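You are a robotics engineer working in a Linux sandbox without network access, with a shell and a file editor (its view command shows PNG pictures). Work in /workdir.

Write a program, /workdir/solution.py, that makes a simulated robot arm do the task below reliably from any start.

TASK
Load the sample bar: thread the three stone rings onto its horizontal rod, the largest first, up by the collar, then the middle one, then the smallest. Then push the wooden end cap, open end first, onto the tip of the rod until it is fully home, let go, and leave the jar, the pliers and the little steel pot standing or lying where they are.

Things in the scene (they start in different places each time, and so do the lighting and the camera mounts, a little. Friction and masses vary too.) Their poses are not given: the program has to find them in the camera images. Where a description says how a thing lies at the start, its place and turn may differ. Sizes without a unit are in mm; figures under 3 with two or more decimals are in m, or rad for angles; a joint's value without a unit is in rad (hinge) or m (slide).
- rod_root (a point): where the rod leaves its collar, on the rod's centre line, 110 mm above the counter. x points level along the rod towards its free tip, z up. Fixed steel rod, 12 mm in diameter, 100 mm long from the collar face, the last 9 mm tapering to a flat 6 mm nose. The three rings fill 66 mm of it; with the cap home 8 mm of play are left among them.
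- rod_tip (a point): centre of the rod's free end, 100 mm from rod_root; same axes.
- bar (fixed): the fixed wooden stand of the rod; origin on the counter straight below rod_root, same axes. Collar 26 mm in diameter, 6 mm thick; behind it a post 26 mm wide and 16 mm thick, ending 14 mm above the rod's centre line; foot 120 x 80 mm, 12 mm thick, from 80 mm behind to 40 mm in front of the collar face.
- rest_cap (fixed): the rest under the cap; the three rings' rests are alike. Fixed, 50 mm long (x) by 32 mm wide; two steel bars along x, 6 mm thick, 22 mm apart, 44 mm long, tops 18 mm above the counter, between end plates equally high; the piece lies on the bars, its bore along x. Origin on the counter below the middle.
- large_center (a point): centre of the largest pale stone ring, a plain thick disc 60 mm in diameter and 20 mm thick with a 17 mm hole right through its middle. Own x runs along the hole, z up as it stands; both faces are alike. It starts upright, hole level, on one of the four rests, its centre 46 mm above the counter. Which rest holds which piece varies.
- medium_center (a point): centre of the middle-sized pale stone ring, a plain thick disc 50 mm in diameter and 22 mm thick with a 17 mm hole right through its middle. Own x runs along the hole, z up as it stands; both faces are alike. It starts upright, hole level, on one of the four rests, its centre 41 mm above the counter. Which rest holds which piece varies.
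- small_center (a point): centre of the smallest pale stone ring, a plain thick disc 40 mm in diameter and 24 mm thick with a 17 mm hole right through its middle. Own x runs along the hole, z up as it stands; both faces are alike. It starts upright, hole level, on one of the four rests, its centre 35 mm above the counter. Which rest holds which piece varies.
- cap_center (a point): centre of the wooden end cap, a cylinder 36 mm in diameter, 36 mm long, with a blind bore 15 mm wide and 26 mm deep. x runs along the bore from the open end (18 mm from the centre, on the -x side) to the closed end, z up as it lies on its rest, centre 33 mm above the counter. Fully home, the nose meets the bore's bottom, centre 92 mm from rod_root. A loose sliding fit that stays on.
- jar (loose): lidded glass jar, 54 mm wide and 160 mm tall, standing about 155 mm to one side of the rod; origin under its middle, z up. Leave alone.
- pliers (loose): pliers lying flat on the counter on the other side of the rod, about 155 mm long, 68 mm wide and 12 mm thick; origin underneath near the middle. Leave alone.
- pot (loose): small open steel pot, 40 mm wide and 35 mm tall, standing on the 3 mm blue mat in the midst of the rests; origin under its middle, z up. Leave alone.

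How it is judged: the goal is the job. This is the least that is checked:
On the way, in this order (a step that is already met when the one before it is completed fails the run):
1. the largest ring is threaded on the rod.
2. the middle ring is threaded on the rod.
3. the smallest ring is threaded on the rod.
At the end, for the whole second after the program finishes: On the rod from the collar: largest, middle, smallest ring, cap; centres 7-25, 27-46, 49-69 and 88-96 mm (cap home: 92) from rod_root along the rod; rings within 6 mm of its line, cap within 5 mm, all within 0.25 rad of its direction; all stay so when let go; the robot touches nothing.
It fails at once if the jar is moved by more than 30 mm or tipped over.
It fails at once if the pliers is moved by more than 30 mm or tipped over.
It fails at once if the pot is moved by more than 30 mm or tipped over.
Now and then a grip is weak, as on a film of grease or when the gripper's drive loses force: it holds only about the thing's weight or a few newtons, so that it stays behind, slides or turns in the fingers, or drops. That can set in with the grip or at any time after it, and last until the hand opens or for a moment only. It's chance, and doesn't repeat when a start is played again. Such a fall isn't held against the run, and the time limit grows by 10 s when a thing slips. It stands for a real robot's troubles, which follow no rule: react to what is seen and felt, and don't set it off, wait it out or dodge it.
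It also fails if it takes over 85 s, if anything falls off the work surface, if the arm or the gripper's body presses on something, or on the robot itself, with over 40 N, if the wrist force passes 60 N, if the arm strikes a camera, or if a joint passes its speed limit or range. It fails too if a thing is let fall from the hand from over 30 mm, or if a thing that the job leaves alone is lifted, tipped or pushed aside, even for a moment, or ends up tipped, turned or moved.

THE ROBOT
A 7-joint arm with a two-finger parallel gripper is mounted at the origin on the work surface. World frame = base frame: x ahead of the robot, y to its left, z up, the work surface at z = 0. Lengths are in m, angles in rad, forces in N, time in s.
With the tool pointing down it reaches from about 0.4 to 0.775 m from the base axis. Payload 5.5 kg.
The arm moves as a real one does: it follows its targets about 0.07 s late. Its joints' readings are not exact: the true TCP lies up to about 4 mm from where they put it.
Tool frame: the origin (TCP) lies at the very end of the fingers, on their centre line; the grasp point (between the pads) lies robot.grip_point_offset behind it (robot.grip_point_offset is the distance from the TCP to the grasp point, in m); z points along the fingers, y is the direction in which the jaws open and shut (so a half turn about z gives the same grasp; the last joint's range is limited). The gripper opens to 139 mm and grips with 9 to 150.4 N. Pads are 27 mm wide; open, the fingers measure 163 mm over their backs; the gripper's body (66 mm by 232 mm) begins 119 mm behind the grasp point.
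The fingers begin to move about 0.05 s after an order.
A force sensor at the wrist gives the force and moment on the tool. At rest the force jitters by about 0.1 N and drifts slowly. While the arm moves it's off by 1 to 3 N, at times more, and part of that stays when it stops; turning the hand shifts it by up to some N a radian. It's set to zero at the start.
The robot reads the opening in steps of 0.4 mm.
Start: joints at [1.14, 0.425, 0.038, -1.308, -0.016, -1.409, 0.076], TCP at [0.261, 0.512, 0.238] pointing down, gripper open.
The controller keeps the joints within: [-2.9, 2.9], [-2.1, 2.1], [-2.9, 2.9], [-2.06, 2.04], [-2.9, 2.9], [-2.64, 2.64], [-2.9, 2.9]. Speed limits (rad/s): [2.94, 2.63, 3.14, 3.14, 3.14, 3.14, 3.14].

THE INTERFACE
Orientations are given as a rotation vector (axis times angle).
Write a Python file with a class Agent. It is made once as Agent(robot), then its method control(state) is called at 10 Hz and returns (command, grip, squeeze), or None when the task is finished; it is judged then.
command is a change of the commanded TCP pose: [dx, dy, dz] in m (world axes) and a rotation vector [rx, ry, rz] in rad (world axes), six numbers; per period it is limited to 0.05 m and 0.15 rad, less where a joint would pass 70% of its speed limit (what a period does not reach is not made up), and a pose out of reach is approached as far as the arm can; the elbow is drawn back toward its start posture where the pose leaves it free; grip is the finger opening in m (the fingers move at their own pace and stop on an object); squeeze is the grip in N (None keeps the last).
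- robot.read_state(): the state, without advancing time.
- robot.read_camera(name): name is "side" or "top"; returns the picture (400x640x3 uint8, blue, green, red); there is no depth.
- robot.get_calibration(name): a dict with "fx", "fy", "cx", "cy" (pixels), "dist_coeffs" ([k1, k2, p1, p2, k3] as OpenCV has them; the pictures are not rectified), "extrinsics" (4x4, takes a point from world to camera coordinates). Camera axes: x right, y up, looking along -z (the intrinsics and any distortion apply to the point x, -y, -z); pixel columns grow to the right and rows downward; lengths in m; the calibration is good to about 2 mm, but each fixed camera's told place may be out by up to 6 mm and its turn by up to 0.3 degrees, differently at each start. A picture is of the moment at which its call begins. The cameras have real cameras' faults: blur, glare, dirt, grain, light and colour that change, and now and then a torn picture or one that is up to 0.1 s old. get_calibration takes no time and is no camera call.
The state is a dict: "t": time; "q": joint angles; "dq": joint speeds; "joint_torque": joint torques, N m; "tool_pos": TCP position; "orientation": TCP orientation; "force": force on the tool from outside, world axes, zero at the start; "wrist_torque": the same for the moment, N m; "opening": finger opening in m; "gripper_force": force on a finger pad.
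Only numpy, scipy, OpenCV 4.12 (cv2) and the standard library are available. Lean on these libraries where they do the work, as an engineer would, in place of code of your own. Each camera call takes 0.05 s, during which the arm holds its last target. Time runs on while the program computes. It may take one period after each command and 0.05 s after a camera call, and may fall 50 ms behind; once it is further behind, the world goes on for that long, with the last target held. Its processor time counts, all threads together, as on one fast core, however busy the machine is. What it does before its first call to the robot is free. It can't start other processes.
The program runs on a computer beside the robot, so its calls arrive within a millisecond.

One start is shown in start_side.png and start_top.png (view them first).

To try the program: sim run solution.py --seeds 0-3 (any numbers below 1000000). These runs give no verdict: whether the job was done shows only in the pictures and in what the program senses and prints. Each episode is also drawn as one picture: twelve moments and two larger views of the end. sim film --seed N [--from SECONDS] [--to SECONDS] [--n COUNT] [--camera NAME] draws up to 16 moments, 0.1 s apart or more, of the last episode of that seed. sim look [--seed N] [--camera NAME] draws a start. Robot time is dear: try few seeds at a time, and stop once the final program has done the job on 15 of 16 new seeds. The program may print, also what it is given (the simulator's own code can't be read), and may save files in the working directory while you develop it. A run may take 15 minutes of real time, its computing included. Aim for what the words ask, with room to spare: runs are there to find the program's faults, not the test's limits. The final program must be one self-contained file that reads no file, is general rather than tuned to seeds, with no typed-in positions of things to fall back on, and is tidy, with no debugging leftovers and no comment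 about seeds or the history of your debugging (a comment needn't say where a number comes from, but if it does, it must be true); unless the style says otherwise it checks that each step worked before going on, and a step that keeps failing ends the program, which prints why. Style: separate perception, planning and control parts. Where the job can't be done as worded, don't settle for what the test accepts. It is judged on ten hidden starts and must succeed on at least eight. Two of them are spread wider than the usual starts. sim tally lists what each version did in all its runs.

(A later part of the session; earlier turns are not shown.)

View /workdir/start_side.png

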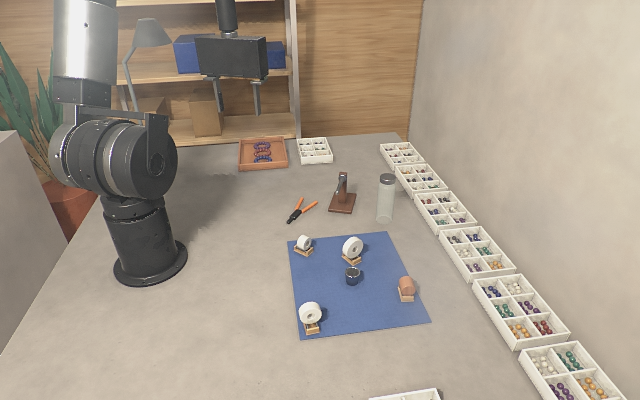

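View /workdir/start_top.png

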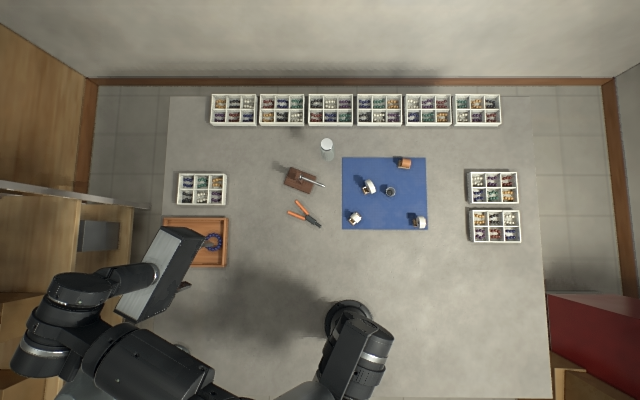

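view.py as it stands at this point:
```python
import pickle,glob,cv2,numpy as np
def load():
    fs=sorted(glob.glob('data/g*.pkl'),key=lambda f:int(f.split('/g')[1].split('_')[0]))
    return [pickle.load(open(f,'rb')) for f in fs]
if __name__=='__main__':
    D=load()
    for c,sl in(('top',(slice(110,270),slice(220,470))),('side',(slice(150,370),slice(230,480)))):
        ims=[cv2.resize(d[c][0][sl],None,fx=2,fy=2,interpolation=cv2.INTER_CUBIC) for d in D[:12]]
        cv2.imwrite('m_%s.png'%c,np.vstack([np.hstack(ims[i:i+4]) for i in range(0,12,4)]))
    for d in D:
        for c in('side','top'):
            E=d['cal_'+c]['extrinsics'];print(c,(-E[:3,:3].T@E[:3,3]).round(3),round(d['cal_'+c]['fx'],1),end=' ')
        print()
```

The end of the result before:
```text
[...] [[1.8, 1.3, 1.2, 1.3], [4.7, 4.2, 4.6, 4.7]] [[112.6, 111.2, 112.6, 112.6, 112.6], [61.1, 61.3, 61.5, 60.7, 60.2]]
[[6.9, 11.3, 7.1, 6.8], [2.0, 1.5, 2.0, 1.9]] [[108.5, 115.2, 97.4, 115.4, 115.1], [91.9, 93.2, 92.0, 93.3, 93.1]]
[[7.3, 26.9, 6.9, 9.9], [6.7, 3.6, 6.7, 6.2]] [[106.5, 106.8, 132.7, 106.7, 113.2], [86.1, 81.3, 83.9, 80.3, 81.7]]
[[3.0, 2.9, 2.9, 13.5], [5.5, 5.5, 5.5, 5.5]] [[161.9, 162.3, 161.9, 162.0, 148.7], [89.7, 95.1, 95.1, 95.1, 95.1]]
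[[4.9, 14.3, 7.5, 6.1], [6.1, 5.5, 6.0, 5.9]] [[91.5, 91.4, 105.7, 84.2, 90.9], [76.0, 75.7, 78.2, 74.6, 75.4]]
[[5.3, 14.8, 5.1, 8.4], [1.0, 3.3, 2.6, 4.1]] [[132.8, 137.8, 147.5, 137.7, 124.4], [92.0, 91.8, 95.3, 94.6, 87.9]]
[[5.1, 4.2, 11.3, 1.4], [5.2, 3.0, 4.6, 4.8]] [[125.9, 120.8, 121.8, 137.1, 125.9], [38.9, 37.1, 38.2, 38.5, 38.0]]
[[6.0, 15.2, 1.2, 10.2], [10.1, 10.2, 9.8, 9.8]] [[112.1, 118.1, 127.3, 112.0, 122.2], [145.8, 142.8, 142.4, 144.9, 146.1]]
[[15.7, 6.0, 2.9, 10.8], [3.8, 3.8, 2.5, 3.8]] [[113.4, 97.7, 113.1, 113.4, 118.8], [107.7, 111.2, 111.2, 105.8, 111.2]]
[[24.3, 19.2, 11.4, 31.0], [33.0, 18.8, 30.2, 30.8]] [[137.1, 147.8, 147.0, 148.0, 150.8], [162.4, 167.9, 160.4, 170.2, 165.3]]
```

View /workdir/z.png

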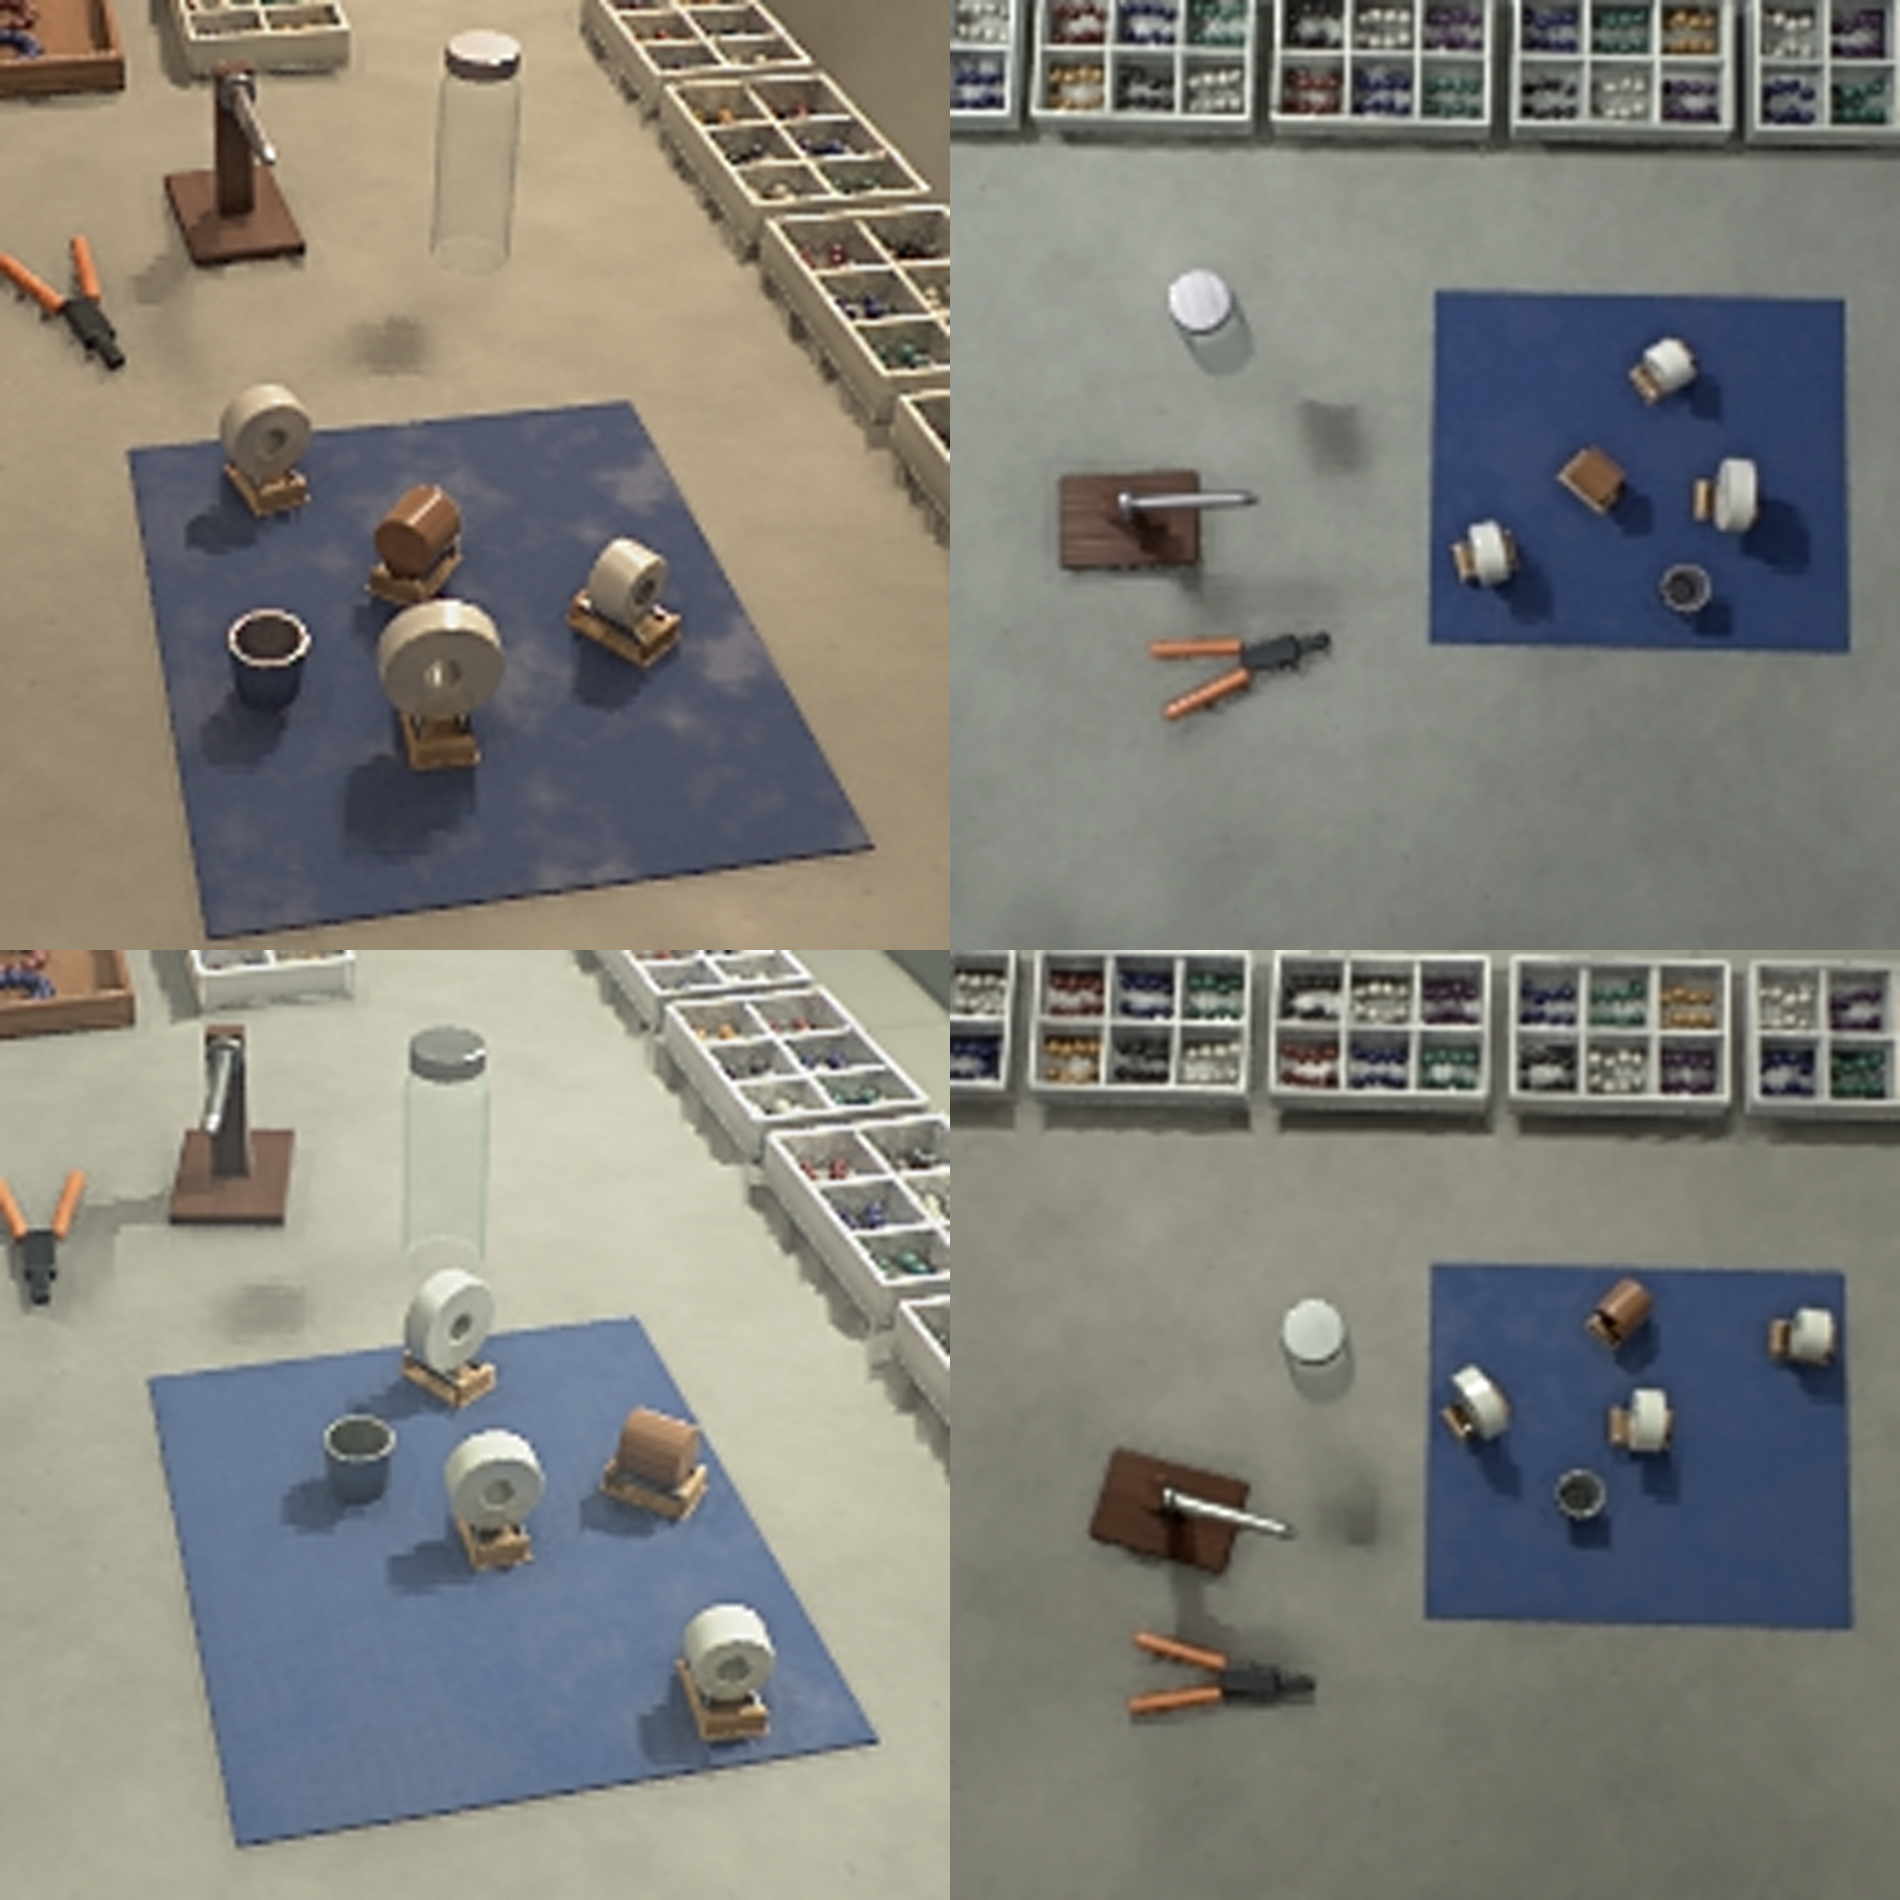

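```bash
cd /workdir; cat > p_head.py <<'E'
"""Thread three stone rings and an end cap onto the sample bar's rod.

Perception fits drawn models of the things to both cameras' pictures, planning
turns the fitted poses into grasps and paths, and control follows them by touch.
Lengths are in m, angles in rad, forces in N, times in s.
"""
from dataclasses import dataclass, field, replace
from functools import lru_cache

import cv2
import numpy as np
from scipy.optimize import least_squares, linear_sum_assignment
from scipy.spatial.transform import Rotation

cv2.setNumThreads(1)

UP = np.array([0.0, 0.0, 1.0])
PERIOD = 0.1

ROD_HEIGHT, ROD_LENGTH, ROD_RADIUS = 0.110, 0.100, 0.006
MAT_TOP = 0.003
POT_RADIUS, POT_HEIGHT = 0.020, 0.035
JAR_RADIUS, JAR_HEIGHT, JAR_OFFSET = 0.027, 0.160, 0.155
PAD_WIDTH, FINGER_THICKNESS = 0.027, 0.012


@dataclass(frozen=True)
class Kind:
    """One of the four pieces; `seat` is its centre's distance from the collar when home."""
    name: str
    radius: float
    length: float
    bore: float
    rest_height: float
    seat: float


LARGE = Kind("large ring", 0.030, 0.020, 0.017, 0.046, 0.010)
MEDIUM = Kind("middle ring", 0.025, 0.022, 0.017, 0.041, 0.031)
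SMALL = Kind("small ring", 0.020, 0.024, 0.017, 0.035, 0.054)
CAP = Kind("cap", 0.018, 0.036, 0.015, 0.033, 0.092)
KINDS = (LARGE, MEDIUM, SMALL, CAP)


class Failure(Exception):
    """A step that cannot be completed; the message says why."""


def heading(yaw):
    return np.array([np.cos(yaw), np.sin(yaw), 0.0])


def wrap(angle):
    return (angle + np.pi) % (2 * np.pi) - np.pi


E
cat > p_perc.py <<'E'
# ----------------------------------------------------------------------------
# Perception
# ----------------------------------------------------------------------------

class Camera:
    """A calibrated camera, held in OpenCV's axes."""

    def __init__(self, calibration):
        c = calibration
        self.matrix = np.array([[c["fx"], 0, c["cx"]], [0, c["fy"], c["cy"]], [0, 0, 1.0]])
        self.distortion = np.asarray(c["dist_coeffs"], float)
        world_to_camera = np.diag([1.0, -1.0, -1.0]) @ np.asarray(c["extrinsics"])[:3]
        self.told_rotation = Rotation.from_matrix(world_to_camera[:, :3])
        self.told_place = -world_to_camera[:, :3].T @ world_to_camera[:, 3]
        self.correct(np.zeros(6))

    def correct(self, error):
        """Move the camera from its told pose by a shift and a rotation vector."""
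        rotation = self.told_rotation * Rotation.from_rotvec(error[3:])
        self.place = self.told_place + error[:3]
        self.rvec, self.tvec = rotation.as_rotvec(), -rotation.apply(self.place)

    def project(self, points):
        points = np.asarray(points, float).reshape(-1, 1, 3)
        return cv2.projectPoints(points, self.rvec, self.tvec, self.matrix, self.distortion)[0][:, 0]

    def unproject(self, pixels, height):
        """Where the pixels' rays meet the level plane at `height`."""
        pixels = np.asarray(pixels, float).reshape(-1, 1, 2)
        flat = cv2.undistortPoints(pixels, self.matrix, self.distortion)[:, 0]
        rays = np.c_[flat, np.ones(len(flat))] @ cv2.Rodrigues(self.rvec)[0]
        return self.place + rays * ((height - self.place[2]) / rays[:, 2:])


class Chart:
    """A level grid over the counter ahead of the robot, on which pictures are laid out."""
    CELL = 0.004
    CORNER = np.array([0.20, -0.60])
    SHAPE = (170, 300)

    @classmethod
    def point(cls, cell):
        return cls.CORNER + cls.CELL * np.asarray(cell, float)

    @classmethod
    def points(cls):
        return cls.point(np.moveaxis(np.indices(cls.SHAPE), 0, -1))

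    @classmethod
    def lay_out(cls, camera, picture, height):
        step = 10
        rows, columns = (np.arange(-1, n // step + 1) * step + (step - 1) / 2 for n in cls.SHAPE)
        knots = cls.point(np.stack(np.meshgrid(rows, columns, indexing="ij"), -1))
        pixels = camera.project(np.dstack([knots, np.full(knots.shape[:2], height)]))
        pixels = cv2.resize(pixels.reshape(knots.shape).astype(np.float32), None, fx=step, fy=step)
        return cv2.remap(picture, pixels[step:-step, step:-step].copy(), None, cv2.INTER_LINEAR,
                         borderMode=cv2.BORDER_REPLICATE)

    @classmethod
    def peaks(cls, score, count, spacing):
        """The cells of the highest scores, at least `spacing` apart."""
        score, found = score.astype(np.float32), []
        for _ in range(count):
            cell = np.unravel_index(np.argmax(score), score.shape)
            found.append(cell)
            cv2.circle(score, (int(cell[1]), int(cell[0])), int(spacing / cls.CELL), -1e9, -1)
        return found


def merge_frames(camera, frames):
    """One steady picture from several, scaled so that the counter's colour is (1, 1, 1)."""
    counter = camera.project(np.c_[Chart.points()[20:-20:6, 50:-50:6].reshape(-1, 2),
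                                   np.zeros(22 * 34)])
    column, row = np.clip(counter.round().astype(int), 0, np.array(frames[0].shape[1::-1]) - 1).T
    scaled = [frame * (1 / np.maximum(np.median(frame[row, column], 0), 1)).astype(np.float32)
              for frame in frames]
    if len(scaled) < 3:
        return sum(scaled) / len(scaled)
    extremes = np.maximum.reduce(scaled) + np.minimum.reduce(scaled)
    return (sum(scaled) - extremes) / (len(scaled) - 2)


# Rough colours relative to the counter's (blue, green, red), for the first search only.
PAINT = {"stone": (1.35, 1.35, 1.35), "hole": (0.8, 0.8, 0.8), "cap": (0.42, 0.65, 1.0),
         "pine": (0.5, 0.8, 1.05), "walnut": (0.33, 0.38, 0.55), "steel": (1.0, 1.0, 1.0),
         "dark": (0.4, 0.36, 0.33), "mat": (0.9, 0.55, 0.36), "counter": (1.0, 1.0, 1.0)}


class Mesh:
    """Flat convex faces in drawing order; faces with the same `shade` share one colour."""

    def __init__(self):
        self.points, self.spans, self.normals = np.zeros((0, 3)), [], np.zeros((0, 3))
        self.shades, self.paints = [], []

    def face(self, corners, normal, paint, same_shade=False):
        if not same_shade:
            self.paints.append(paint)
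        self.spans.append((len(self.points), len(self.points) + len(corners)))
        self.points = np.vstack([self.points, corners])
        self.normals = np.vstack([self.normals, normal])
        self.shades.append(len(self.paints) - 1)
        return self

    def box(self, low, high, paint):
        bounds = np.array([low, high], float)
        for axis, side in ((0, 0), (0, 1), (1, 0), (1, 1), (2, 1)):
            picks = np.roll([[side, 0, 0], [side, 1, 0], [side, 1, 1], [side, 0, 1]], axis, 1)
            self.face(bounds[picks, range(3)], np.eye(3)[axis] * (2 * side - 1), paint)
        return self

    @staticmethod
    def circle(centre, radius, axis, sides):
        turn = np.arange(sides) * 2 * np.pi / sides
        rim = np.roll(np.c_[np.zeros(sides), np.cos(turn), np.sin(turn)], axis, 1)
        return np.asarray(centre) + radius * rim

    def disc(self, centre, radius, side, paint, axis=0):
        return self.face(self.circle(centre, radius, axis, 16), np.eye(3)[axis] * side, paint)

    def cylinder(self, start, end, radius, paint, axis=0, sides=24, shades=8):
        a, b = (self.circle(centre, radius, axis, sides) for centre in (start, end))
        for i in range(sides):
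            self.face([a[i - 1], a[i], b[i], b[i - 1]], a[i - 1] + a[i] - 2 * np.asarray(start),
                      paint, same_shade=i % (sides // shades) != 0)
        return self.face(a, -np.eye(3)[axis], paint).face(b, np.eye(3)[axis], paint)


@lru_cache(None)
def piece_mesh(kind, on_rest):
    """A piece about its centre, bore along x, with or without the rest below it."""
    mesh, half = Mesh(), kind.length / 2
    if on_rest:
        floor = -kind.rest_height
        mesh.box((-0.025, -0.016, floor + MAT_TOP), (0.025, 0.016, floor + 0.009), "pine")
        for y in (-0.011, 0.011):
            mesh.box((-0.022, y - 0.003, floor + 0.012), (0.022, y + 0.003, floor + 0.018), "dark")
        for x in (-0.0235, 0.0235):
            mesh.box((x - 0.0015, -0.016, floor + 0.009), (x + 0.0015, 0.016, floor + 0.018), "pine")
    mesh.cylinder((-half, 0, 0), (half, 0, 0), kind.radius, "cap" if kind is CAP else "stone")
    for side in (-1,) if kind is CAP else (-1, 1):
        mesh.disc((side * half, 0, 0), kind.bore / 2, side, "dark" if kind is CAP else "hole")
    return mesh


@lru_cache(None)
def stand_mesh():
    """The stand about the rod's root."""
    mesh = Mesh().box((-0.080, -0.040, -ROD_HEIGHT), (0.040, 0.040, 0.012 - ROD_HEIGHT), "walnut")
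    mesh.box((-0.022, -0.013, 0.012 - ROD_HEIGHT), (-0.006, 0.013, 0.014), "walnut")
    mesh.cylinder((-0.006, 0, 0), (0, 0, 0), 0.013, "steel", sides=12, shades=2)
    return mesh.cylinder((0, 0, 0), (ROD_LENGTH - 0.003, 0, 0), ROD_RADIUS, "steel", sides=8)


@lru_cache(None)
def pot_mesh():
    """The pot about the centre of its rim."""
    mesh = Mesh().cylinder((0, 0, -POT_HEIGHT), (0, 0, 0), POT_RADIUS, "dark", axis=2, shades=4)
    mesh.disc((0, 0, 0), POT_RADIUS + 0.001, 1, "steel", axis=2)
    return mesh.disc((0, 0, 0), POT_RADIUS - 0.003, 1, "dark", axis=2)


@dataclass
class Thing:
    """A mesh at a pose: x, y, z, then the yaw and the pitch of its own x axis."""
    mesh: Mesh
    pose: np.ndarray

    @property
    def centre(self):
        return self.pose[:3]

    @property
    def rotation(self):
        return Rotation.from_euler("ZY", self.pose[3:]).as_matrix()

    @property
    def axis(self):
        return self.rotation[:, 0]

    def corners(self):
        return self.mesh.points @ self.rotation.T + self.centre

    def at(self, pose):
        return Thing(self.mesh, np.array(pose, float))


def thing(mesh, centre, yaw=0.0, pitch=0.0):
    return Thing(mesh, np.array([*centre, yaw, pitch], float))


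class Patch:
    """A window of one picture around a thing, in which drawings are compared with it."""
    FINE = 4
    BLUR = 0.65

    def __init__(self, camera, picture, subject, margin, others=(), ground=()):
        self.camera = camera
        pixels = camera.project(subject.corners())
        limit = np.array(picture.shape[1::-1])
        self.low = np.clip(np.floor(pixels.min(0) - margin).astype(int), 0, limit - 2)
        high = np.clip(np.ceil(pixels.max(0) + margin).astype(int) + 1, self.low + 2, limit)
        self.seen = picture[self.low[1]:high[1], self.low[0]:high[0]]
        self.shape = self.seen.shape[:2]
        coarse = np.arange(self.shape[0] * self.shape[1]).reshape(self.shape)
        self.owner = coarse.repeat(self.FINE, 0).repeat(self.FINE, 1).ravel()
        self.behind = np.zeros(np.multiply(self.shape, self.FINE), np.uint8)
        self.before = self.behind.copy()
        self.paints = ["counter"]
        for item in ground:
            self.draw(self.behind, item, self.register(item))
        for item in sorted(others, key=self.range_of, reverse=True):
            pixels = camera.project(item.corners())
            if (pixels.max(0) > self.low).all() and (pixels.min(0) < high).all():
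                nearer = self.range_of(item) < self.range_of(subject)
                self.draw(self.before if nearer else self.behind, item, self.register(item))
        self.weight = np.ones(coarse.size, np.float32)

    def range_of(self, item):
        return np.linalg.norm(item.centre - self.camera.place)

    def register(self, item):
        first = len(self.paints)
        self.paints += item.mesh.paints
        return first

    def draw(self, canvas, item, first_shade):
        mesh, corners = item.mesh, item.corners()
        fine = (self.camera.project(corners) - self.low + 0.5) * self.FINE - 0.5
        fine = np.round(fine * 16).astype(np.int32)
        sight = self.camera.place - corners[[start for start, _ in mesh.spans]]
        for i in np.flatnonzero((sight * (mesh.normals @ item.rotation.T)).sum(1) > 0):
            cv2.fillConvexPoly(canvas, fine[slice(*mesh.spans[i])], first_shade + mesh.shades[i], 8, 4)

    def cover(self, item):
        """Each shade's share of each pixel with `item` drawn in, and the shades' paints."""
        canvas = self.behind.copy()
        paints = self.paints + (item.mesh.paints if item else [])
        if item:
            self.draw(canvas, item, len(self.paints))
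        canvas = np.where(self.before, self.before, canvas).ravel()
        used = np.flatnonzero(np.bincount(canvas))
        index = np.zeros(256, int)
        index[used] = range(len(used))
        shares = np.bincount(self.owner * len(used) + index[canvas],
                             minlength=self.weight.size * len(used)).astype(np.float32)
        shares = cv2.GaussianBlur(shares.reshape(*self.shape, -1) / self.FINE ** 2, (3, 3), self.BLUR)
        return shares.reshape(-1, len(used)), [paints[i] for i in used]

    def sketch(self, item):
        """The window as it would look in the rough colours."""
        shares, paints = self.cover(item)
        return (shares @ np.float32([PAINT[p] for p in paints])).reshape(*self.shape, 3)

    def misfit(self, item):
        """What is left of the window once every shade has taken its best colour."""
        shares, paints = self.cover(item)
        seen, weighted = self.seen.reshape(-1, 3), shares.T * self.weight ** 2
        alike = np.equal.outer(paints, paints).astype(float)
        kinship = np.eye(len(paints)) - alike / alike.sum(1)
        normal = weighted @ shares + 0.3 * kinship + 1e-4 * np.eye(len(paints))
        left = seen - shares @ np.linalg.solve(normal, weighted @ seen).astype(np.float32)
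        # Shadows change brightness far more than hue, so brightness counts for less.
        return (left - 0.5 * left.mean(1, keepdims=True)) * self.weight[:, None]

    def focus(self, item, reach=3):
        """Count only the pixels within `reach` of the item, and those that fit badly less."""
        canvas = np.zeros_like(self.behind)
        self.draw(canvas, item, 1)
        near = cv2.dilate(np.uint8(canvas[::self.FINE, ::self.FINE] > 0),
                          cv2.getStructuringElement(cv2.MORPH_ELLIPSE, (2 * reach + 1,) * 2))
        self.weight = near.ravel().astype(np.float32)
        size = np.linalg.norm(self.misfit(item), axis=1)
        scale = 3 * np.median(size[self.weight > 0]) + 1e-3 if near.any() else 1.0
        self.weight /= np.sqrt(1 + (size / scale) ** 2)


POSE_STEPS = np.diag([0.0012, 0.0012, 0.0012, 0.05, 0.05])
SLIDE, SLIDE_AND_TURN = POSE_STEPS[:2], POSE_STEPS[[0, 1, 3]]


def fit_pose(patches, item, steps, rounds=6):
    """Gauss-Newton fit along the pose changes `steps`; gives the thing and its covariance."""
    def misfit(pose):
        return np.concatenate([patch.misfit(item.at(pose)).ravel() for patch in patches])

    pose = item.pose
    for _ in range(rounds):
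        for patch in patches:
            patch.focus(item.at(pose))
        left = misfit(pose)
        slopes = np.array([(misfit(pose + step) - misfit(pose - step)) / 2 for step in steps], float)
        normal = slopes @ slopes.T + 1e-6 * np.eye(len(steps))
        change = np.clip(-1.4 * np.linalg.solve(normal, slopes @ left), -3, 3)
        pose = pose + change @ steps
        if np.abs(change).max() < 0.12:
            break
    variance = left @ left / max(np.count_nonzero(left), 1)
    return item.at(pose), steps.T @ np.linalg.inv(normal) @ steps * variance


def match_sketch(camera, picture, item, reach, ground=(), others=()):
    """Slide a rough drawing of `item` by up to `reach` pixels; gives the score and the place."""
    patch = Patch(camera, picture, item, 3, others, ground)
    low = np.maximum(patch.low - reach, 0)
    window = picture[low[1]:patch.low[1] + patch.shape[0] + reach,
                     low[0]:patch.low[0] + patch.shape[1] + reach]
    scores = cv2.matchTemplate(window, patch.sketch(item), cv2.TM_CCOEFF_NORMED)
    _, score, _, corner = cv2.minMaxLoc(scores)
    pixel = camera.project(item.centre) + low + corner - patch.low
    return score, item.at([*camera.unproject(pixel, item.centre[2])[0], *item.pose[3:]])


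@dataclass
class Sighting:
    """One thing as each camera places it, with the sum of the match scores."""
    score: float
    views: dict
    spreads: dict = field(default_factory=dict)


class Perception:
    """Finds the things in the pictures and keeps the cameras' poses corrected."""

    def __init__(self, calibrations):
        self.cameras = {name: Camera(c) for name, c in calibrations.items()}
        self.mats = {}
        self.sightings = {}

    def pictures(self, frames):
        return {name: merge_frames(self.cameras[name], shots) for name, shots in frames.items()}

    def charts(self, pictures, height):
        return [Chart.lay_out(self.cameras[name], p, height) for name, p in pictures.items()]

    def best_match(self, pictures, guesses, reach):
        best = Sighting(-np.inf, {})
        for guess in guesses:
            matches = {name: match_sketch(self.cameras[name], picture, guess, reach, [self.mats[name]])
                       for name, picture in pictures.items()}
            score = np.mean([score for score, _ in matches.values()])
            if score > best.score:
                best = Sighting(score, {name: item for name, (_, item) in matches.items()})
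        return best

    def find_mat(self, name, picture):
        """The mat's outline as one camera sees it."""
        smooth = cv2.GaussianBlur(picture, (0, 0), 1.0)
        blueness = (smooth[..., 0] - smooth[..., 2]) / (smooth[..., 0] + smooth[..., 2] + 0.05)
        chart = Chart.lay_out(self.cameras[name], blueness, MAT_TOP)
        level = cv2.blur(chart, (31, 31)).max() / 2
        blue = cv2.morphologyEx(np.uint8(chart > level), cv2.MORPH_OPEN, np.ones((3, 3)))
        outlines = cv2.findContours(blue, cv2.RETR_EXTERNAL, cv2.CHAIN_APPROX_NONE)[0]
        if not outlines:
            raise Failure(f"the {name} camera does not show the mat")
        middle, size, turn = cv2.minAreaRect(max(outlines, key=cv2.contourArea))
        corners = Chart.point(cv2.boxPoints((middle, np.add(size, 0.5), turn))[:, ::-1])
        centre = corners.mean(0)
        return thing(Mesh().face(np.c_[corners - centre, np.zeros(4)], UP, "mat"), (*centre, MAT_TOP))

    def find_stand(self, pictures):
        """Look for the dark brown foot, then try the whole stand on the likeliest places."""
        marks = []
        for chart in self.charts(pictures, 0.012):
            log = np.log(cv2.GaussianBlur(chart, (0, 0), 0.8) + 0.05)
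            marks.append(np.clip(log[..., 2] - log[..., 1], -0.1, 0.3) * 3 - log[..., 1])
        yaws, scores = np.arange(0, np.pi, np.pi / 18), []
        for yaw in yaws:
            foot = np.zeros((49, 49), np.float32)
            outline = cv2.boxPoints(((24, 24), (0.080 / Chart.CELL, 0.120 / Chart.CELL), -np.degrees(yaw)))
            cv2.fillConvexPoly(foot, outline.round().astype(np.int32), 1.0)
            scores.append(np.pad(sum(cv2.matchTemplate(m, foot, cv2.TM_CCOEFF_NORMED) for m in marks), 24))
        guesses = []
        for cell in Chart.peaks(np.max(scores, 0), 2, 0.08):
            along = yaws[np.argmax([score[cell] for score in scores])]
            for yaw in (along, along - np.pi):
                root = Chart.point(cell) + 0.020 * heading(yaw)[:2]
                guesses.append(thing(stand_mesh(), (*root, ROD_HEIGHT), yaw))
        return self.best_match(pictures, guesses, 6)

    def mat_area(self, margin):
        corners = (self.mats["top"].corners()[:, :2] - Chart.CORNER) / Chart.CELL
        area = cv2.fillConvexPoly(np.zeros(Chart.SHAPE, np.uint8), corners[:, ::-1].round().astype(np.int32), 1)
        return cv2.distanceTransform(1 - area, cv2.DIST_L2, 3) * Chart.CELL <= margin

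    def find_pieces(self, pictures):
        """Find the four rests by their wood, and decide which piece lies on which."""
        wood = []
        for chart in self.charts(pictures, 0.014):
            warmth = cv2.GaussianBlur(chart[..., 2] - chart[..., 0], (0, 0), 0.8)
            wood.append(cv2.GaussianBlur(np.clip(warmth - 0.1, 0, 0.3), (0, 0), 0.014 / Chart.CELL))
        places = [Chart.point(cell) for cell in
                  Chart.peaks(np.prod(wood, 0) * self.mat_area(0.03), len(KINDS), 0.055)]
        table = []
        for place in places:
            rough = self.best_match(pictures, [
                thing(piece_mesh(kind, True), (*place, kind.rest_height), yaw)
                for kind in (MEDIUM, CAP) for yaw in np.arange(-np.pi, 0, np.pi / 8)], 6)
            x, y, _, yaw, _ = rough.views["top"].pose
            table.append([self.best_match(pictures, [
                thing(piece_mesh(kind, True), (x, y, kind.rest_height), yaw + turn)
                for turn in (-0.3, 0, 0.3)], 6) for kind in KINDS])
        rows, columns = linear_sum_assignment([[-s.score for s in row] for row in table])
        self.table = np.array([[s.score for s in row] for row in table])
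        return {KINDS[column]: table[row][column] for row, column in zip(rows, columns)}

    def find_pot(self, pictures, pieces):
        """The pot is what else on the mat is not blue."""
        rim = MAT_TOP + POT_HEIGHT
        odd = [cv2.GaussianBlur(np.clip((c[..., 2] + 0.02) / (c[..., 0] + 0.02), 0, 1), (0, 0), 3)
               for c in self.charts(pictures, rim)]
        odd = [c - cv2.medianBlur(np.uint8(c * 255), 31) / 255 for c in odd]
        free = self.mat_area(0.02)
        for piece in pieces:
            free &= np.linalg.norm(Chart.points() - piece.views["top"].centre[:2], axis=2) > 0.05
        return self.best_match(pictures, [thing(pot_mesh(), (*Chart.point(cell), rim))
                                          for cell in Chart.peaks(sum(odd) * free, 6, 0.03)], 4)

    def survey(self, pictures):
        """Find the stand, the pieces and the pot, in each camera on its own."""
        self.mats = {name: self.find_mat(name, picture) for name, picture in pictures.items()}
        found = self.find_pieces(pictures)
        found["pot"] = self.find_pot(pictures, found.values())
        found["stand"] = self.find_stand(pictures)
        for key, sighting in found.items():
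            for name, picture in pictures.items():
                others = [s.views[name] for s in found.values() if s is not sighting]
                item = sighting.views[name]
                patch = Patch(self.cameras[name], picture, item, 6, others, [self.mats[name]])
                sighting.views[name], sighting.spreads[name] = fit_pose(
                    [patch], item, SLIDE if key == "pot" else SLIDE_AND_TURN)
        self.sightings = found


E
cat > tp.py <<'E'
import time,sys
exec(open('p_head.py').read()+open('p_perc.py').read())
from view import load
np.set_printoptions(precision=2,suppress=True,linewidth=160)
def overlay(cam,pic,items,sl,k=4):
    im=cv2.resize(np.uint8(np.clip(pic[sl]*140,0,255)),None,fx=k,fy=k,interpolation=cv2.INTER_CUBIC)
    for it in items:
        c=it.corners();p=(cam.project(c)-[sl[1].start,sl[0].start]+.5)*k-.5
        for (a,b),n in zip(it.mesh.spans,it.mesh.normals@it.rotation.T):
            if n@(cam.place-c[a])>0 and (b-a>4 or np.abs(np.linalg.norm(n)-1)<1e-6): cv2.polylines(im,[np.int32(p[a:b]*16)],True,(0,255,0),1,cv2.LINE_AA,4)
    return im
if __name__=='__main__':
  ims={'top':[],'side':[]}
  for i,d in enumerate(load()):
    t=time.process_time()
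    P=Perception({c:d['cal_'+c] for c in('side','top')})
    pics=P.pictures({c:d[c] for c in('side','top')})
    P.survey(pics)
    print('seed',i,'t %.2f'%(time.process_time()-t))
    for k,s in P.sightings.items():
        a,b=s.views['top'].pose,s.views['side'].pose
        print('  %-12s %.2f'%(getattr(k,'name',k),s.score),a[:2]*1000,'d',(b-a)[:2]*1000,'yaw %.1f %.1f'%(np.degrees(a[3]),np.degrees(b[3])),*[ (np.sqrt(np.diag(s.spreads[c]))*[1e3,1e3,1e3,57,57])[[0,1,3]] for c in('top','side')])
    for c,sl in(('top',(slice(130,260),slice(240,450))),('side',(slice(155,350),slice(260,450)))):
        ims[c].append(overlay(P.cameras[c],pics[c],[s.views[c] for s in P.sightings.values()]+[P.mats[c]],sl,3))
  for c in ims: cv2.imwrite('o_%s.png'%c,np.vstack([np.hstack(ims[c][i:i+3]) for i in range(0,12,3)]))
E
OMP_NUM_THREADS=1 python3 tp.py
```

```text
seed 0 t 2.91
  middle ring  0.62 [578.88 -34.9 ] d [-2.62 28.86] yaw -84.4 -61.2 [0.18 0.21 0.65] [0.27 0.53 1.43]
  small ring   0.80 [644.44 -84.32] d [-6.13 -8.14] yaw -131.9 -132.8 [0.14 0.14 0.41] [0.09 0.1  0.34]
  cap          0.69 [581.79 -42.42] d [-9.3 -0.6] yaw -91.7 -85.5 [0.4  0.43 1.01] [0.1  0.15 0.31]
  large ring   0.82 [ 459.67 -163.52] d [-5.41 -2.82] yaw -61.7 -60.8 [0.14 0.11 0.29] [0.07 0.07 0.23]
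  pot          0.34 [ 563.5 -141.2] d [-6.07 -4.48] yaw 0.0 0.0 [0.14 0.15 0.  ] [0.1  0.12 0.  ]
  stand        0.72 [669.36 228.78] d [-8.37 -2.6 ] yaw 66.9 66.7 [0.19 0.21 0.25] [0.09 0.13 0.13]
seed 1 t 2.85
  cap          0.80 [ 651.36 -240.14] d [  2.86 -18.89] yaw -127.9 -126.4 [0.16 0.15 0.38] [0.09 0.1  0.29]
  large ring   0.74 [ 552.82 -133.24] d [  6.5  -16.91] yaw -106.6 -105.8 [0.16 0.1  0.27] [0.07 0.06 0.26]
  small ring   0.78 [508.01 -33.04] d [  6.85 -15.53] yaw -69.7 -71.8 [0.15 0.1  0.39] [0.1  0.14 0.32]
  middle ring  0.43 [ 631.76 -325.49] d [-13.01   4.44] yaw -87.1 -89.8 [0.29 0.13 0.53] [0.12 0.11 0.38]
  pot          0.54 [ 423.85 -217.71] d [  5.86 -15.53] yaw 0.0 0.0 [0.25 0.25 0.  ] [0.09 0.1  0.  ]
  stand        0.80 [430.97 257.18] d [  3.94 -18.34] yaw -68.9 -67.9 [0.07 0.1  0.1 ] [0.06 0.11 0.12]
seed 2 t 2.78
  cap          0.66 [488.64 -42.4 ] d [ 6.61 -2.4 ] yaw -94.4 -109.9 [0.85 0.58 1.87] [0.35 0.45 1.07]
  middle ring  0.66 [ 542.8  -122.97] d [-0.34 15.02] yaw -127.0 -120.4 [0.16 0.15 0.36] [0.12 0.12 0.41]
  large ring   0.43 [496.61 -35.54] d [-9.57 -2.21] yaw -137.3 -165.9 [0.2  0.24 0.7 ] [0.15 0.48 0.7 ]
  small ring   0.75 [494.    52.24] d [ 12.2  -14.28] yaw -90.3 -101.8 [0.4  0.15 0.56] [0.49 0.55 1.48]
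  pot          0.42 [ 496.92 -182.65] d [-1.36  2.63] yaw 0.0 0.0 [0.26 0.26 0.  ] [0.08 0.09 0.  ]
  stand        0.79 [571.2 278.8] d [-2.68  5.79] yaw -109.9 -109.1 [0.07 0.1  0.1 ] [0.1  0.12 0.13]
seed 3 t 2.49
  cap          0.50 [ 527.28 -111.74] d [3.17 5.34] yaw -177.2 -182.8 [0.31 0.26 0.79] [0.19 0.23 0.63]
  small ring   0.72 [ 626.52 -174.02] d [-3.08 -0.79] yaw -54.1 -53.3 [0.15 0.15 0.56] [0.09 0.09 0.36]
  large ring   0.68 [ 513.56 -227.58] d [0.06 2.16] yaw -93.2 -93.4 [0.17 0.1  0.3 ] [0.09 0.08 0.33]
  middle ring  0.72 [461.27 -22.12] d [ 7.05 12.01] yaw -76.0 -53.4 [0.18 0.13 0.48] [0.21 0.29 0.79]
  pot          0.52 [ 436.59 -186.54] d [ 0.64 -0.14] yaw 0.0 0.0 [0.2  0.22 0.  ] [0.09 0.1  0.  ]
  stand        0.73 [487.21 265.24] d [-0.47 -4.93] yaw -85.4 -86.9 [0.08 0.13 0.12] [0.08 0.13 0.14]
seed 4 t 2.53
  cap          0.60 [ 543.1  -242.52] d [ 3.27 -5.31] yaw -69.1 -71.5 [0.15 0.14 0.54] [0.14 0.18 0.5 ]
  small ring   0.78 [ 450.92 -176.91] d [ 5.54 -3.5 ] yaw -114.6 -116.1 [0.17 0.14 0.47] [0.09 0.09 0.34]
  large ring   0.78 [606.65 -98.31] d [ 4.67 -2.4 ] yaw -106.7 -103.6 [0.15 0.11 0.26] [0.09 0.08 0.35]
  middle ring  0.65 [486.99 -91.31] d [ 4.37 -4.61] yaw -95.4 -95.6 [0.14 0.1  0.36] [0.1  0.11 0.4 ]
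  pot          0.42 [ 524.77 -298.1 ] d [22.84  9.71] yaw 0.0 0.0 [0.31 0.15 0.  ] [0.19 0.25 0.  ]
  stand        0.83 [550.13 306.71] d [-0.32  1.28] yaw -111.0 -110.8 [0.1  0.13 0.11] [0.12 0.21 0.17]
seed 5 t 2.73
  cap          0.63 [ 430.11 -171.05] d [2.07 0.84] yaw -107.7 -106.9 [0.14 0.14 0.37] [0.08 0.09 0.27]
  large ring   0.75 [ 548.78 -211.33] d [ 3.13 -1.03] yaw -142.5 -145.2 [0.13 0.15 0.27] [0.07 0.09 0.26]
  middle ring  0.75 [616.63 -27.84] d [ 4.78 15.31] yaw -91.2 -89.9 [0.19 0.12 0.39] [0.21 0.27 0.63]
  small ring   0.74 [ 538.7  -103.95] d [0.01 1.87] yaw -45.8 -42.8 [0.13 0.12 0.35] [0.11 0.15 0.4 ]
  pot          0.55 [ 462.21 -244.33] d [ 2.17 -0.77] yaw 0.0 0.0 [0.19 0.19 0.  ] [0.08 0.09 0.  ]
  stand        0.77 [538.57 310.27] d [-0.68  7.98] yaw 78.5 79.3 [0.14 0.16 0.17] [0.11 0.17 0.18]
seed 6 t 2.53
  cap          0.74 [509.36 -25.8 ] d [5.15 4.54] yaw -103.7 -105.4 [0.14 0.17 0.38] [0.08 0.11 0.3 ]
  large ring   0.74 [575.99 -88.55] d [5.61 5.94] yaw -109.9 -109.7 [0.18 0.14 0.34] [0.07 0.07 0.3 ]
  middle ring  0.76 [ 635.79 -286.57] d [5.45 8.07] yaw -64.1 -63.2 [0.18 0.13 0.57] [0.07 0.07 0.2 ]
  small ring   0.80 [ 499.79 -211.35] d [3.25 7.85] yaw -46.7 -47.8 [0.12 0.12 0.37] [0.08 0.09 0.28]
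  pot          0.45 [ 584.48 -192.4 ] d [4.41 6.28] yaw 0.0 0.0 [0.23 0.21 0.  ] [0.1  0.12 0.  ]
  stand        0.83 [548.19 348.82] d [5.71 7.93] yaw -96.3 -96.5 [0.08 0.1  0.09] [0.09 0.16 0.12]
seed 7 t 2.53
  cap          0.66 [ 647.88 -135.52] d [-3.18  3.12] yaw -42.1 -37.8 [0.18 0.18 0.66] [0.09 0.12 0.3 ]
  large ring   0.72 [561.4  -13.07] d [-4.4   4.42] yaw -56.9 -53.6 [0.16 0.14 0.37] [0.1  0.13 0.3 ]
  middle ring  0.70 [ 550.62 -152.8 ] d [-3.04  3.92] yaw -90.8 -91.4 [0.16 0.14 0.56] [0.08 0.09 0.27]
  small ring   0.71 [ 629.62 -291.2 ] d [-2.46  4.13] yaw -95.9 -97.4 [0.13 0.12 0.42] [0.07 0.08 0.29]
  pot          0.61 [488.74 -97.73] d [-2.81  3.42] yaw 0.0 0.0 [0.19 0.19 0.  ] [0.11 0.14 0.  ]
  stand        0.82 [463.   226.29] d [-1.36  4.51] yaw -103.2 -103.3 [0.07 0.1  0.08] [0.06 0.1  0.09]
seed 8 t 2.59
  small ring   0.51 [ 541.77 -141.13] d [-1.58 -6.41] yaw -106.4 -104.0 [0.19 0.23 0.72] [0.09 0.1  0.31]
  middle ring  0.84 [543.73 -36.64] d [-1.37 -5.99] yaw -98.5 -97.7 [0.2  0.12 0.37] [0.09 0.09 0.33]
  large ring   0.83 [ 465.61 -226.9 ] d [-0.33 -4.66] yaw -94.1 -92.5 [0.19 0.09 0.35] [0.07 0.05 0.26]
  cap          0.64 [ 541.35 -143.76] d [-1.72 -1.66] yaw -96.6 -75.0 [0.46 0.45 1.36] [0.26 0.42 0.92]
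  pot          0.44 [ 602.61 -176.89] d [-1.08 -5.34] yaw 0.0 0.0 [0.22 0.21 0.  ] [0.13 0.15 0.  ]
  stand        0.86 [551.85 257.89] d [ -2.19 -11.12] yaw -76.7 -76.8 [0.07 0.09 0.08] [0.06 0.11 0.11]
seed 9 t 2.78
  middle ring  0.51 [490.47 -64.77] d [-13.17   5.89] yaw -66.1 -21.0 [0.21 0.25 0.72] [0.15 0.19 0.44]
  large ring   0.80 [ 549.22 -166.12] d [-11.04  -1.04] yaw -53.6 -51.5 [0.14 0.12 0.32] [0.08 0.08 0.22]
  cap          0.65 [483.76 -64.6 ] d [-9.47 -5.86] yaw -68.9 -68.6 [0.63 0.52 1.31] [0.22 0.3  0.94]
  small ring   0.82 [ 467.16 -205.59] d [-11.53  -1.43] yaw -54.2 -50.6 [0.13 0.12 0.4 ] [0.07 0.07 0.29]
  pot          0.60 [ 534.77 -292.58] d [-9.97 -1.8 ] yaw 0.0 0.0 [0.18 0.19 0.  ] [0.08 0.09 0.  ]
  stand        0.83 [619.26 282.97] d [-14.28  -1.  ] yaw -77.4 -77.2 [0.07 0.11 0.11] [0.07 0.11 0.12]
seed 10 t 2.59
  middle ring  0.45 [542.59 -61.18] d [ -3.83 -14.45] yaw -66.1 -59.0 [0.24 0.28 0.85] [0.18 0.22 0.7 ]
  small ring   0.73 [459.63 -83.87] d [ 1.67 24.01] yaw -105.2 -100.3 [0.16 0.15 0.48] [0.13 0.13 0.49]
  large ring   0.78 [ 474.72 -239.81] d [0.71 8.28] yaw -76.3 -74.6 [0.18 0.1  0.34] [0.06 0.06 0.21]
  cap          0.64 [550.07 -68.58] d [-3.48 10.45] yaw -72.6 -72.7 [0.47 0.38 1.5 ] [0.3  0.41 1.08]
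  pot          0.39 [ 540.28 -151.81] d [0.94 7.91] yaw 0.0 0.0 [0.18 0.16 0.  ] [0.11 0.15 0.  ]
  stand        0.80 [586.08 294.68] d [-1.6  13.99] yaw -107.6 -107.4 [0.08 0.1  0.08] [0.09 0.15 0.13]
seed 11 t 2.62
  cap          0.62 [ 636.48 -204.23] d [9.05 2.25] yaw -74.8 -73.3 [0.16 0.12 0.48] [0.08 0.08 0.21]
  middle ring  0.76 [ 526.01 -149.64] d [8.86 4.71] yaw -107.3 -106.8 [0.2  0.17 0.54] [0.08 0.08 0.31]
  small ring   0.67 [418.17 -75.85] d [8.86 6.59] yaw -63.1 -61.4 [0.16 0.18 0.51] [0.09 0.11 0.29]
  large ring   0.75 [ 507.67 -259.67] d [10.1   3.87] yaw -104.2 -99.2 [0.19 0.14 0.45] [0.08 0.06 0.29]
  pot          0.52 [594.81 -68.48] d [10.58  4.61] yaw 0.0 0.0 [0.24 0.23 0.  ] [0.14 0.19 0.  ]
  stand        0.80 [549.43 378.18] d [4.71 7.12] yaw -113.1 -113.6 [0.1  0.15 0.11] [0.11 0.19 0.16]
```

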